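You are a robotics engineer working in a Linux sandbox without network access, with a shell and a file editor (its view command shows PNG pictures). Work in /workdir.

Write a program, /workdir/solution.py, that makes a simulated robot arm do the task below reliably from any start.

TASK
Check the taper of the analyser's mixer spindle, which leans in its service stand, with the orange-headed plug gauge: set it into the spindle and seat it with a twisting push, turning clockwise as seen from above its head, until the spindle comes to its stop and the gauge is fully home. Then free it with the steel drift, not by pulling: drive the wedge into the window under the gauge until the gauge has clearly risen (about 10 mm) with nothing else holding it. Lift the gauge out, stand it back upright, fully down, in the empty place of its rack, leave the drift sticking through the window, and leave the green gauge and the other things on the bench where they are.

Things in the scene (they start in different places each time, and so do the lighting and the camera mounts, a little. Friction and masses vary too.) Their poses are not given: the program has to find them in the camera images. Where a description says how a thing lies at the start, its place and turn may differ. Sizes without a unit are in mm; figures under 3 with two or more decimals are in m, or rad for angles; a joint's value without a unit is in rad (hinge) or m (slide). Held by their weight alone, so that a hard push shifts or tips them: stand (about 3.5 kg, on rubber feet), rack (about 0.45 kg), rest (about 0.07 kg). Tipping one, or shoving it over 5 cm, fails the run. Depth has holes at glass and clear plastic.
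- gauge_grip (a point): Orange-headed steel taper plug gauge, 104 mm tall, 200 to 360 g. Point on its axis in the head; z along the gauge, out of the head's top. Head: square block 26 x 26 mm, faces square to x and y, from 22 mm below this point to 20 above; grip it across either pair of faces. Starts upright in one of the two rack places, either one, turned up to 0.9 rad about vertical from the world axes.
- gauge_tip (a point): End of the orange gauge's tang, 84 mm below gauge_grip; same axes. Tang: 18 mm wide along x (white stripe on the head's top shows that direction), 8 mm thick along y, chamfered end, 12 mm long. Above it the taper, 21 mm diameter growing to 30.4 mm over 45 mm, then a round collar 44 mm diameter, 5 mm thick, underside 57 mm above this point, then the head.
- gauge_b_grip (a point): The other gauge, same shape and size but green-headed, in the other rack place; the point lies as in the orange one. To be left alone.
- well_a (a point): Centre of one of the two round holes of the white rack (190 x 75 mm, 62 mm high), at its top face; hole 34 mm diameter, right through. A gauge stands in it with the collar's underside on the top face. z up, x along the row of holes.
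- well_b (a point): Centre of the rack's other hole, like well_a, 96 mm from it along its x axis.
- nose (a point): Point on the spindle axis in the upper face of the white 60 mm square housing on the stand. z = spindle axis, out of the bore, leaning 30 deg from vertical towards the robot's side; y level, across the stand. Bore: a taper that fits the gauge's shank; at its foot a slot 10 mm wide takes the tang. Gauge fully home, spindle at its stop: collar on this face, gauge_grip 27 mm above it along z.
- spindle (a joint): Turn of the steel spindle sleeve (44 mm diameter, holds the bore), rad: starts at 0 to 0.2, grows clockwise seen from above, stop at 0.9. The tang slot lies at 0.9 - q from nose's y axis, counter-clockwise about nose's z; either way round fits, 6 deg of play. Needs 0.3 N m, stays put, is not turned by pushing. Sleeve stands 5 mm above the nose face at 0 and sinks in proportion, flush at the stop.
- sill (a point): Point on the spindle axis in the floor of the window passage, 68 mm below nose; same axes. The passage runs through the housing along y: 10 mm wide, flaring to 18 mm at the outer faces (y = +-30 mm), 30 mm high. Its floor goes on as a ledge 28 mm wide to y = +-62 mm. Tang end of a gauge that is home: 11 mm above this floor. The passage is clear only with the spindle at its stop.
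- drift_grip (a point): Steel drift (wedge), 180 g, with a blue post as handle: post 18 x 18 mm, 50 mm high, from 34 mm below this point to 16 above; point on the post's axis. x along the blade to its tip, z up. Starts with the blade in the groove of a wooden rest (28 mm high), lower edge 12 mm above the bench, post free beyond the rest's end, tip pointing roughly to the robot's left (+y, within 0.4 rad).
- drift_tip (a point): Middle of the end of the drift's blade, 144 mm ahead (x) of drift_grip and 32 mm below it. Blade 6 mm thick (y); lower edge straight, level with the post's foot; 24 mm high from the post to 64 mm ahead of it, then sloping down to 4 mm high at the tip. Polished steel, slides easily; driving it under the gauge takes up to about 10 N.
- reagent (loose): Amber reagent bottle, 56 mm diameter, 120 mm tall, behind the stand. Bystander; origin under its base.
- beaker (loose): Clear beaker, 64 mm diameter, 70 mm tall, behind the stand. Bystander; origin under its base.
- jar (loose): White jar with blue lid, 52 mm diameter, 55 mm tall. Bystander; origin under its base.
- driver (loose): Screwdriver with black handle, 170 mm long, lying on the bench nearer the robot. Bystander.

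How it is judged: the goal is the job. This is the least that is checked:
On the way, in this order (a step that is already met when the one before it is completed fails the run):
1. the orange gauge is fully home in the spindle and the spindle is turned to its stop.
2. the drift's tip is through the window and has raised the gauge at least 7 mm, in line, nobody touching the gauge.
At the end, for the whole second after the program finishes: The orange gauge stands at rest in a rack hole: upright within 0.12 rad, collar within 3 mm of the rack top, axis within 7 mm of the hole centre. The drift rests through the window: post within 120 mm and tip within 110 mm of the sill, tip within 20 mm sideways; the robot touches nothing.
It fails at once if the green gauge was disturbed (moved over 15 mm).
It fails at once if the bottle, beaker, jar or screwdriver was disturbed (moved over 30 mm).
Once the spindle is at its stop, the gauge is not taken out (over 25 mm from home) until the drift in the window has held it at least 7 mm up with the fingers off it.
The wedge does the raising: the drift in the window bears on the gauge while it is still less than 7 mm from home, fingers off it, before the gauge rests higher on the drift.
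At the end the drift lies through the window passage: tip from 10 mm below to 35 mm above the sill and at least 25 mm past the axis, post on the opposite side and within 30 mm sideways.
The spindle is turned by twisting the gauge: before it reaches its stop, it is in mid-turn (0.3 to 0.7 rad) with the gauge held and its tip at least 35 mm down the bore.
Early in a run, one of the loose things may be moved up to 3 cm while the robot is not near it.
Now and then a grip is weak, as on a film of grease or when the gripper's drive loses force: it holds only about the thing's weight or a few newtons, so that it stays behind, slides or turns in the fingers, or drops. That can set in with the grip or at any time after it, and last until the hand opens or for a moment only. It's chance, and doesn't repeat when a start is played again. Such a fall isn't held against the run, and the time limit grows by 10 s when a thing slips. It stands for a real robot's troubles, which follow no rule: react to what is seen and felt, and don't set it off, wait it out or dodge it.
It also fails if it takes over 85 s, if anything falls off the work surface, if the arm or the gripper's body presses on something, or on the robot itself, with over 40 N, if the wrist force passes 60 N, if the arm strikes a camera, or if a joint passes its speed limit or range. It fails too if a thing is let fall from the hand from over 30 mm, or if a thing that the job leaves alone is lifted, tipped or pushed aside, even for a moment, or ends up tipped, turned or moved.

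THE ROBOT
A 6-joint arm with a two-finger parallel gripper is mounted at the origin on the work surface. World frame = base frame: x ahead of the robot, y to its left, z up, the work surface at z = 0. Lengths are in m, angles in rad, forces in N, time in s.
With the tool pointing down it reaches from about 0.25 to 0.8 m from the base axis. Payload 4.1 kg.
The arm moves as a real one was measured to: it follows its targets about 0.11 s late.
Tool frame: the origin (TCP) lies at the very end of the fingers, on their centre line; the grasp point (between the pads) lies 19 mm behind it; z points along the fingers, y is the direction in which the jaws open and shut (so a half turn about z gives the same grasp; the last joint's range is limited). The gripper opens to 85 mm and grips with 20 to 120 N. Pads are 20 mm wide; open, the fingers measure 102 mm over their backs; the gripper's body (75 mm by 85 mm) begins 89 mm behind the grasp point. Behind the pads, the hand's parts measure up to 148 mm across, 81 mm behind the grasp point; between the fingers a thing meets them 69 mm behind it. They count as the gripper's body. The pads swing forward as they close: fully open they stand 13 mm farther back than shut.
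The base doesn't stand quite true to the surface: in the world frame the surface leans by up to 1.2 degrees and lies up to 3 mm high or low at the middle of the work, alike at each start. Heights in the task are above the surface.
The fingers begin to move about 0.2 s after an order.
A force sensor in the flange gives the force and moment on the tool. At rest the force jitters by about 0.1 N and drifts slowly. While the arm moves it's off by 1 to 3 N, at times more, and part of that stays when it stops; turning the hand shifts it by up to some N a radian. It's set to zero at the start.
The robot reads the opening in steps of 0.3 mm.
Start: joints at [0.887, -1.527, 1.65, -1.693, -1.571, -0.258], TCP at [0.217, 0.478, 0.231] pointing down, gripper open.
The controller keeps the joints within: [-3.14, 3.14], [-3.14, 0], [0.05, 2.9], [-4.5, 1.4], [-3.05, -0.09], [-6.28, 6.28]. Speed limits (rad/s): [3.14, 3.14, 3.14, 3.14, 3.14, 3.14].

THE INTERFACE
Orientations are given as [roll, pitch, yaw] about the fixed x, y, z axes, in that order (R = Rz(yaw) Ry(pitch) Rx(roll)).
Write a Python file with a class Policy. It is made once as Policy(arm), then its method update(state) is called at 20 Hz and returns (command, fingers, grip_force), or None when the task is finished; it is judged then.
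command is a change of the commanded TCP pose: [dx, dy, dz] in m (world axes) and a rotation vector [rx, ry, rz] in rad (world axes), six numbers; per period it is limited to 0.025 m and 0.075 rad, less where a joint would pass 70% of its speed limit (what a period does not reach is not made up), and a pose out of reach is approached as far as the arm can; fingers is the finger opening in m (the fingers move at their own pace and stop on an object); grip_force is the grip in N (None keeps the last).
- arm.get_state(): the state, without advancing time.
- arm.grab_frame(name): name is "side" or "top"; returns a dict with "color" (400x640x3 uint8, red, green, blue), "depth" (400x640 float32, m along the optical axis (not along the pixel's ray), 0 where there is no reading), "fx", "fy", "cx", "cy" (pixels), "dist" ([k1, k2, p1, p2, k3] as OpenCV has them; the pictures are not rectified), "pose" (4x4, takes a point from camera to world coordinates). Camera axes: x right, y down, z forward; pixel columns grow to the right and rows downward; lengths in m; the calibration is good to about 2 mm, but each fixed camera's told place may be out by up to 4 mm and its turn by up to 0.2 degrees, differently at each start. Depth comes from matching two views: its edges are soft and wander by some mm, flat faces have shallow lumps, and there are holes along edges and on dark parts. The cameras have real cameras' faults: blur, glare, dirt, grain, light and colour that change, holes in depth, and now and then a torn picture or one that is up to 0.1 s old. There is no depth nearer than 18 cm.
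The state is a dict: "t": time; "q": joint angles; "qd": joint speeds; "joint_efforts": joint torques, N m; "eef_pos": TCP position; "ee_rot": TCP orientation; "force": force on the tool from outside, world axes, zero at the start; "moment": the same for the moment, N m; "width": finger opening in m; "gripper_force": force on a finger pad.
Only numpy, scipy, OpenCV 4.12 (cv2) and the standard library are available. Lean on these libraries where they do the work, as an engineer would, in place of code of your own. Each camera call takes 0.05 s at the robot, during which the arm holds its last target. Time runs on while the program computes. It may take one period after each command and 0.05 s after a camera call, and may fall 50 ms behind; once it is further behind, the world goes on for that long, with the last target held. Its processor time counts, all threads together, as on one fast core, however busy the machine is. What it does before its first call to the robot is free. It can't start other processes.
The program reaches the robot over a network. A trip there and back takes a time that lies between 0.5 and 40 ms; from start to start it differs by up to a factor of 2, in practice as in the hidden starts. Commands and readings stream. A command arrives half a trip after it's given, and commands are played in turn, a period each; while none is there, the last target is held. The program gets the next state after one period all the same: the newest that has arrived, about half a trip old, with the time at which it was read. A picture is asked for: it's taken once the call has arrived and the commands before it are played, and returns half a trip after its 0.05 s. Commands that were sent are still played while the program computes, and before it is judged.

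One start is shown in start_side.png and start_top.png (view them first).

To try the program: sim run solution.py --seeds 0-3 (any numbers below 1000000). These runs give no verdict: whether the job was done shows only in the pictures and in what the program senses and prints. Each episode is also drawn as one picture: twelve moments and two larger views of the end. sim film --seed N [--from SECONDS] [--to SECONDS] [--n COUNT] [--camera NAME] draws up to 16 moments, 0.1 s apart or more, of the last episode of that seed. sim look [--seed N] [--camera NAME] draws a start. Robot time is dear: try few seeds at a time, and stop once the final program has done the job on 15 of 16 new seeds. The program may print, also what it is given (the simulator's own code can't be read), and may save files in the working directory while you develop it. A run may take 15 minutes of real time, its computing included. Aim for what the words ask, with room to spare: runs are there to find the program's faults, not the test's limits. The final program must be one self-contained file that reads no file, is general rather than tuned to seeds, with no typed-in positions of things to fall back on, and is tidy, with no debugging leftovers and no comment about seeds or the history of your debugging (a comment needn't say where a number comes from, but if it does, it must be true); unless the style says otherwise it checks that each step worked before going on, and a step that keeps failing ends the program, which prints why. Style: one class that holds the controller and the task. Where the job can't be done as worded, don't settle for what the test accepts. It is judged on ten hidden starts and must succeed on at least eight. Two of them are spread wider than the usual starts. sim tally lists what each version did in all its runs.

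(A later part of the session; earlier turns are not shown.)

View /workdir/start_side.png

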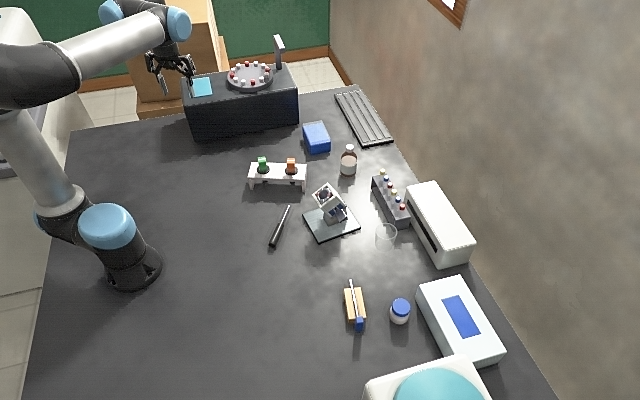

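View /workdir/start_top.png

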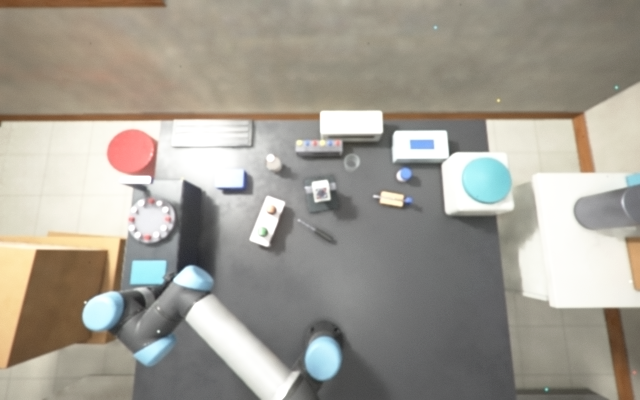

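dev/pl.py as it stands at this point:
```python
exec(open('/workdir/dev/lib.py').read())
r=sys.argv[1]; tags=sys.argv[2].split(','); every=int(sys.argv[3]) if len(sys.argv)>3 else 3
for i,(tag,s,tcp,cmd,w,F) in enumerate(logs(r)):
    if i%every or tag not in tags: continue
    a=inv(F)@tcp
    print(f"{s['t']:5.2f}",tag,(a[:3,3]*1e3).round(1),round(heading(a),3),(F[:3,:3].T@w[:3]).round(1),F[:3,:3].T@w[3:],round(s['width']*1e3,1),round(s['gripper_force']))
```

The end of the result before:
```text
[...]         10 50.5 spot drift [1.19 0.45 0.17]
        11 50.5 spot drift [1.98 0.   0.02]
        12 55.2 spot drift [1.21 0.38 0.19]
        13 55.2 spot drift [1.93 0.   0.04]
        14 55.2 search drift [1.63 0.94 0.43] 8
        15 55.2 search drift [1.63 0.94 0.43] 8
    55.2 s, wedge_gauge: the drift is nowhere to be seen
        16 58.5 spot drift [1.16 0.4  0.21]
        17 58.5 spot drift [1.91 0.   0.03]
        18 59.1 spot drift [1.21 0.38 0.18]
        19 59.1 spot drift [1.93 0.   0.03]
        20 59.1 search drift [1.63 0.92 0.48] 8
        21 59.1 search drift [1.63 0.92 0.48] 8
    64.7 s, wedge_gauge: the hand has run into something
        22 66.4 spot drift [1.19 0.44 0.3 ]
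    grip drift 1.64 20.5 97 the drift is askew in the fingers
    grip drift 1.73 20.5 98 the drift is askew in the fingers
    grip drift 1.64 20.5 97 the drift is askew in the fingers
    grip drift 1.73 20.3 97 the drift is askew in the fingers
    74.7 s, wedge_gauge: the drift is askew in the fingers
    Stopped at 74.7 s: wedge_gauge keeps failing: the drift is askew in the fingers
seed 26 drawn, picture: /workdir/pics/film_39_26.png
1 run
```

```bash
cd /workdir; python3 dev/pl.py r145836 drive 2 | sed -n 25,62p; echo; python3 dev/pl.py r678037 drive 2 | tail -26; python3 - <<'E'
exec(open('/workdir/dev/lib.py').read())
A=[]
for r,ix in (('r145836',(2,5,9)),('r747760',(2,5,8)),('r678037',(6,9,11)),('r484989',(2,5,8))):
    N=list(notes(r))
    for i in ix:
        k,v,p,T,kw,nose=N[i]
        A.append(sketch(P,v,STAND,nose@inv(NOSE),42,6))
sheet(A,3,size=480)
E
```

View /workdir/pics/a.png

```text
36.04 drive [  -0.7 -138.4  -51.5] -1.571 [-2.1  0.4  0.5] [-0.08  0.63  0.23] 13.4 100
36.14 drive [  -0.8 -136.2  -51.5] -1.571 [-1.5  0.   0.2] [-0.1   0.62  0.23] 13.4 100
36.24 drive [  -0.8 -134.   -51.5] -1.571 [-2.  -0.8  0.1] [-0.14  0.63  0.22] 13.4 100
36.34 drive [  -0.8 -131.8  -51.5] -1.571 [-1.9 -0.7 -1.3] [-0.32  0.56  0.19] 13.4 100
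36.44 drive [  -0.8 -129.7  -51.5] -1.571 [-2.  -0.7 -1.5] [-0.48  0.5   0.17] 13.4 100
36.54 drive [  -0.9 -127.5  -51.5] -1.571 [-1.6 -0.7 -2.1] [-0.59  0.43  0.15] 13.4 100
36.64 drive [  -0.9 -125.3  -51.5] -1.571 [-1.3 -1.  -2.3] [-0.55  0.41  0.16] 13.4 100
36.74 drive [  -0.9 -123.1  -51.5] -1.571 [-1.4 -1.2 -2.2] [-0.57  0.4   0.14] 13.4 100
36.84 drive [  -0.9 -120.9  -51.5] -1.571 [-2.  -1.6 -1.5] [-0.56  0.39  0.15] 13.4 100
36.94 drive [  -0.9 -118.7  -51.5] -1.571 [-1.2 -1.2 -2.1] [-0.57  0.38  0.12] 13.4 100
37.04 drive [  -0.9 -116.5  -51.5] -1.571 [-0.9 -1.1 -2. ] [-0.55  0.37  0.12] 13.4 100
37.14 drive [  -0.9 -114.3  -51.5] -1.571 [-0.5 -1.2 -1.8] [-0.55  0.35  0.12] 13.4 100
37.24 drive [  -0.9 -112.1  -51.5] -1.571 [-1.3 -1.1 -2. ] [-0.53  0.34  0.11] 13.4 100
37.34 drive [  -0.9 -109.9  -51.5] -1.571 [-0.8 -1.  -1.8] [-0.53  0.33  0.1 ] 13.4 100
37.44 drive [  -0.9 -107.7  -51.5] -1.571 [-1.  -1.5 -1.6] [-0.5   0.32  0.12] 13.4 100
37.54 drive [  -0.9 -105.5  -51.5] -1.571 [-0.9 -0.6 -1.4] [-0.5   0.3   0.09] 13.4 100
37.64 drive [  -0.9 -103.3  -51.5] -1.571 [-1.5 -0.7 -1.4] [-0.48  0.3   0.11] 13.4 100
37.74 drive [  -0.9 -101.1  -51.5] -1.571 [-0.9 -0.5 -2.1] [-0.47  0.3   0.1 ] 13.4 100
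37.84 drive [ -0.9 -98.9 -51.5] -1.571 [-0.8 -1.  -1.5] [-0.48  0.28  0.1 ] 13.4 100
37.94 drive [ -0.9 -96.7 -51.5] -1.571 [-0.4 -1.5 -3.2] [-0.71  0.24  0.07] 13.4 100
38.04 drive [ -1.  -94.7 -51.5] -1.571 [ 0.  -4.4 -5.1] [-1.57  0.15  0.04] 13.4 99
38.14 drive [ -1.1 -92.9 -51.5] -1.571 [-0.2 -9.2 -7.6] [-2.66  0.06 -0.02] 13.4 99
38.24 drive [ -1.3 -91.5 -51.4] -1.572 [-1.5 -7.9 -7.9] [-2.53  0.37  0.07] 13.4 99
38.34 drive [ -1.3 -90.4 -51.2] -1.572 [-1.4 -8.5 -7.5] [-2.67  0.56  0.07] 13.4 99
38.44 drive [ -1.5 -89.5 -51.1] -1.572 [-2.4 -8.7 -7.8] [-2.76  0.76  0.12] 13.4 99
38.54 drive [ -1.6 -88.5 -50.9] -1.572 [-3.  -9.  -7.9] [-2.83  0.89  0.14] 13.4 99
38.64 drive [ -1.7 -87.5 -50.7] -1.572 [-3.3 -8.5 -7.8] [-2.87  0.99  0.16] 13.4 99
38.74 drive [ -1.8 -86.5 -50.5] -1.572 [-2.9 -8.6 -7.9] [-2.89  1.04  0.17] 13.4 99
38.84 drive [ -1.9 -85.5 -50.3] -1.572 [-3.4 -8.3 -8.3] [-2.92  1.13  0.18] 13.4 99
38.94 drive [ -2.  -84.6 -50.2] -1.572 [-3.6 -7.8 -8.2] [-2.79  1.17  0.18] 13.4 99
39.04 drive [ -2.  -84.4 -50.2] -1.572 [-3.6 -8.1 -8.3] [-2.88  1.16  0.17] 13.4 99
39.14 drive [ -2.  -84.4 -50.2] -1.572 [-3.4 -8.1 -8.1] [-2.85  1.11  0.18] 13.4 99
39.24 drive [ -2.  -84.4 -50.2] -1.572 [-3.1 -8.2 -8.3] [-2.85  1.1   0.17] 13.4 99
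39.34 drive [ -1.  -83.6 -49.8] -1.571 [1.2 0.9 2.9] [ 0.13 -0.33 -0.05] 27.0 0
39.44 drive [ -0.7 -83.5 -49.6] -1.571 [0.9 0.4 2.5] [ 0.09 -0.28 -0.04] 41.9 0
39.54 drive [ -0.7 -83.5 -49.6] -1.571 [0.8 0.3 2.5] [ 0.09 -0.27 -0.04] 56.8 0
46.03 drive [ -0.8 -85.  -50.5] -1.571 [ 0.  -0.4 -0.2] [-0.11 -0.03 -0.  ] 13.1 98
46.13 drive [ -0.8 -84.7 -50.4] -1.571 [ 0.3 -3.6  0.3] [-1.02  0.04  0.01] 13.1 98

43.79 drive [  -0.2 -104.8  -51.8] -1.571 [ 0.9 -2.9 -0.6] [-0.57  0.    0.  ] 13.1 99
43.89 drive [  -0.2 -102.6  -51.8] -1.571 [ 0.2 -2.3 -0. ] [-0.58  0.02  0.  ] 13.1 99
43.99 drive [  -0.2 -100.4  -51.8] -1.571 [ 1.1 -1.8 -0.5] [-0.58  0.01  0.  ] 13.1 99
44.09 drive [ -0.2 -98.2 -51.8] -1.571 [-0.3 -2.6 -0. ] [-0.56  0.01 -0.  ] 13.1 99
44.19 drive [ -0.2 -95.9 -51.8] -1.571 [ 0.3 -2.3  0.1] [-0.58  0.01 -0.01] 13.1 99
44.29 drive [ -0.2 -93.8 -51.8] -1.571 [ 0.  -2.5  0.1] [-0.56 -0.02  0.01] 13.1 99
44.39 drive [ -0.2 -91.6 -51.8] -1.571 [-0.  -2.7  0.3] [-0.55  0.01  0.01] 13.1 99
44.49 drive [ -0.2 -89.3 -51.8] -1.571 [-0.2 -2.6  0.3] [-0.56 -0.02  0.01] 13.1 99
44.59 drive [ -0.2 -87.2 -51.8] -1.571 [-0.1 -2.2  0.3] [-0.57 -0.01 -0.  ] 13.1 99
44.69 drive [ -0.2 -85.  -51.8] -1.571 [ 0.4 -3.1 -0.4] [-0.89 -0.01 -0.01] 13.1 99
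44.79 drive [ -0.3 -83.2 -51.8] -1.571 [ 0.6 -8.2 -2.4] [-1.98 -0.06 -0.01] 13.1 99
44.89 drive [ -0.3 -81.7 -51.7] -1.572 [  0.5 -12.5  -4.6] [-3.24 -0.12 -0.04] 13.1 99
44.99 drive [ -0.4 -80.7 -51.5] -1.572 [  0.8 -14.   -5.9] [-3.6  -0.13 -0.03] 13.1 99
45.09 drive [ -0.6 -79.7 -51.3] -1.572 [ -0.9 -13.1  -5.3] [-3.55  0.29 -0.  ] 13.1 99
45.19 drive [ -0.7 -78.7 -51.1] -1.572 [ -1.5 -13.2  -4.8] [-3.73  0.54  0.02] 13.1 99
45.29 drive [ -0.8 -77.8 -50.8] -1.572 [ -2.1 -13.3  -5.1] [-3.8   0.73  0.05] 13.1 99
45.39 drive [ -0.9 -76.8 -50.5] -1.572 [ -2.  -13.8  -5.5] [-3.79  0.85  0.09] 13.1 99
45.49 drive [ -1.  -75.8 -50.3] -1.572 [ -2.7 -12.5  -6.5] [-3.16  0.7   0.12] 13.1 99
45.59 drive [ -0.9 -73.8 -50.1] -1.572 [  1.2  -6.9 -11.3] [-2.02 -0.23 -0.03] 13.1 98
45.69 drive [ -0.9 -73.  -50. ] -1.572 [ -0.3 -10.   -8.6] [-3.11  0.17  0.02] 13.1 99
45.79 drive [ -0.9 -72.8 -50. ] -1.572 [ -0.4 -11.2  -8.1] [-3.28  0.24  0.04] 13.1 99
45.89 drive [ -0.9 -72.8 -50. ] -1.572 [ -0.5 -11.   -8.1] [-3.3   0.25  0.04] 13.1 99
45.99 drive [ -0.9 -72.7 -50. ] -1.572 [ -0.6 -11.   -7.8] [-3.25  0.22  0.04] 13.1 99
46.09 drive [ -0.4 -71.7 -49.8] -1.571 [ 1.1 -0.2  1.8] [ 0.12 -0.31 -0.02] 25.4 0
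46.19 drive [ -0.1 -71.4 -49.6] -1.571 [ 1.3 -0.4  1.6] [ 0.08 -0.27 -0.02] 40.3 0
46.29 drive [ -0.1 -71.4 -49.6] -1.571 [ 1.2 -0.4  1.4] [ 0.09 -0.27 -0.03] 55.3 0
```

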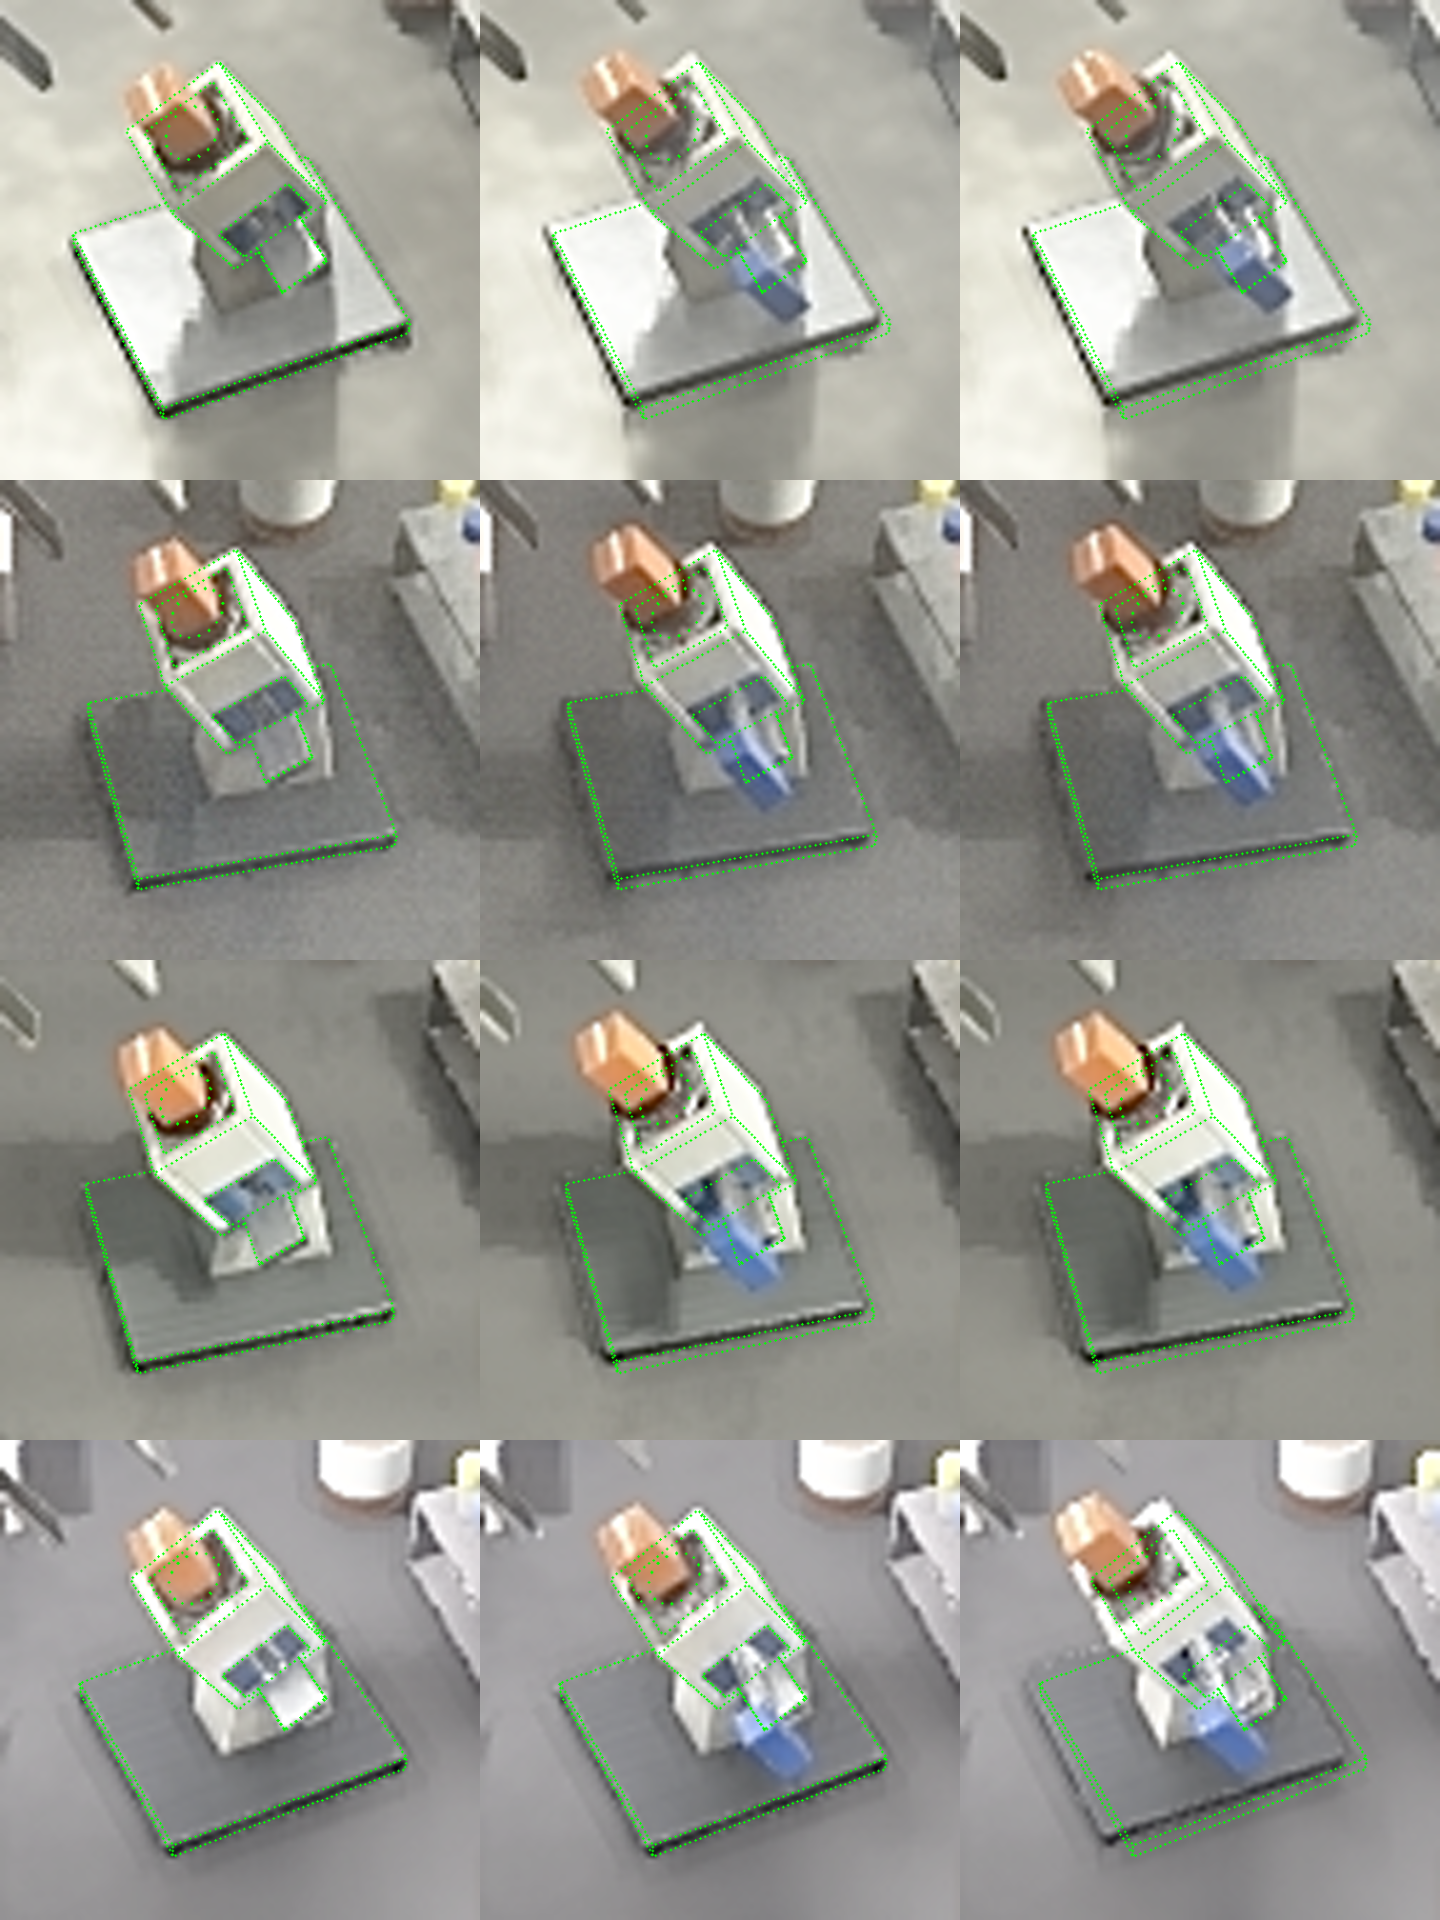

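```bash
cd /workdir; python3 - <<'E'
exec(open('/workdir/dev/lib.py').read())
for r in 'r145836 r747760 r678037 r484989 r572232 r098845 r373625 r533611'.split():
    o=[]
    for k,v,p,T,kw,nose in notes(r):
        if k=='spot' and p is GAUGE and norm(T[:3,3]-nose[:3,3])<.06 and len(o)<2:
            S=nose@inv(NOSE); S2,c=P.fit([v],STAND,S,(12,12,0,0,0,.12)); o.append((offset(S,S2)[:2].round(1),round(heading(inv(S)@S2),3)))
    print(r,o)
E
cp dev/run.py dev/roof.py; cat >> dev/roof.py <<'E'
def job(self):
    self.survey()
    self.bore=self.nose; 
    yield from self.seat_gauge(False)
    yield from self.take(GAUGE, self.on_gauge(0) @ inv(GAUGE.grasp))
    yield from self.push(self.bore, Z, 20, 20, 20)
    print('pull', self.felt(self.bore)[0])
    yield from self.move(self.drawn_back(70)); yield from self.stand_in_rack()
    self.rest = self.track((yield from self.look()), REST, self.rest)
    yield from self.move(self.at_height(.26), self.rest @ DRIFT_ON_REST @ shift(z=180) @ DRIFT.grasp)
    yield from self.take(DRIFT, self.rest @ DRIFT_ON_REST)
    yield from self.enter_window()
    z0=self.tip(self.command)[2]
    for y in (20,40,50,58,66):
        ok=yield from self.slide(y,5); yield from self.tare()
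        while self.felt(self.bore)[1][0]>-.15 and self.tip(self.command)[2]<25: yield self.nudged(self.bore,.3*Z)
        print('roof',y,ok,self.tip(self.tcp),self.felt(self.bore))
        yield from self.move(self.nudged(self.bore,(z0-1-self.tip(self.command)[2])*Z)); yield from self.wait(.3)
Policy.job=job
E
sim run dev/roof.py --seeds 25 | grep -v spot
```

```text
r145836 [(array([0. , 0.2]), np.float64(-0.004)), (array([-1.7,  8.1]), np.float64(-0.03))]
r747760 [(array([ 0.2, -0. ]), np.float64(-0.004)), (array([-1.7,  4.7]), np.float64(-0.03))]
r678037 [(array([0. , 0.4]), np.float64(-0.004)), (array([0.2, 0.2]), np.float64(-0.004))]
r484989 [(array([-0.2,  0. ]), np.float64(-0.004)), (array([ 0.4, -0.2]), np.float64(0.004))]
r572232 [(array([ 0. , -0.4]), np.float64(0.0)), (array([-1.5,  3. ]), np.float64(-0.019))]
r098845 [(array([-0.2,  0.2]), np.float64(-0.004)), (array([-0.2,  0. ]), np.float64(0.0))]
r373625 [(array([ 0. , -0.2]), np.float64(-0.004)), (array([-0.2, -0.6]), np.float64(-0.0))]
r533611 [(array([0. , 0.2]), np.float64(-0.004)), (array([-0. ,  2.1]), np.float64(-0.011))]
seed 25: ran (63.97 s, 1.3 s of it while the program computed)
  peaks (forces smoothed over 0.04 s; joint_speed as a share of its limit): {'wrist_N': 25.9, 'joint_speed': 0.44}
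  printed:
    /workdir/data/r986019
    half [-1.92 -0.94 -0.03]
    grip gauge 0.41 28.0 94 the gauge is askew in the fingers
    grip gauge 0.5 26.8 95 None
        1 10.9 hand gauge [2.54 0.97 0.83] [2.51 0.99 0.79] [-0.37  1.5   1.5 ] [-1.87  0.    0.37] [-0.   -0.06 -0.  ] False
    seated [ 0.39 -0.06 26.49] -1.976129974671681 0.4053336478767844 None
    home [-1.31  0.   26.  ]
    grip gauge -1.88 27.4 90 None
    pull [-1.72  0.28 -3.68]
        3 28.9 hand gauge [2.17 0.99 0.82] [2.36 0.98 0.8 ] [-2.06  4.13 -1.69] [-1.88  3.   -2.63] [-0.    0.01 -0.  ] False
    placed [-0.   -0.33  1.67]
    grip drift 1.56 17.8 100 None
        4 44.4 hand drift [1.53 1.   0.97] [1.59 1.   0.96] [-3.19  0.    3.  ] [-1.12  0.    9.38] [0.   0.23 0.  ] False
    touch -1.4821341983232164
    roof 20 True [-0.28 21.12  9.28] [[ 0.28 -0.87 -1.39]
     [-0.16 -0.03  0.  ]]
    roof 40 True [-0.3  40.92  4.28] [[ 1.05  1.35 -5.71]
     [-0.17 -0.05 -0.01]]
    roof 50 True [-0.39 50.8   2.23] [[ 0.61  1.73 -9.98]
     [-0.17 -0.09 -0.02]]
    roof 58 True [-0.62 58.58  1.13] [[  0.84   1.76 -18.88]
     [ -0.2   -0.54  -0.13]]
    roof 66 False [-3.13 63.42  8.06] [[ -8.67   3.48 -26.83]
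     [ -0.22   2.49   0.47]]
    Stopped at 62.7 s: the hand has run into something
seed 25 drawn, picture: /workdir/pics/film_42_25.png
1 run
```

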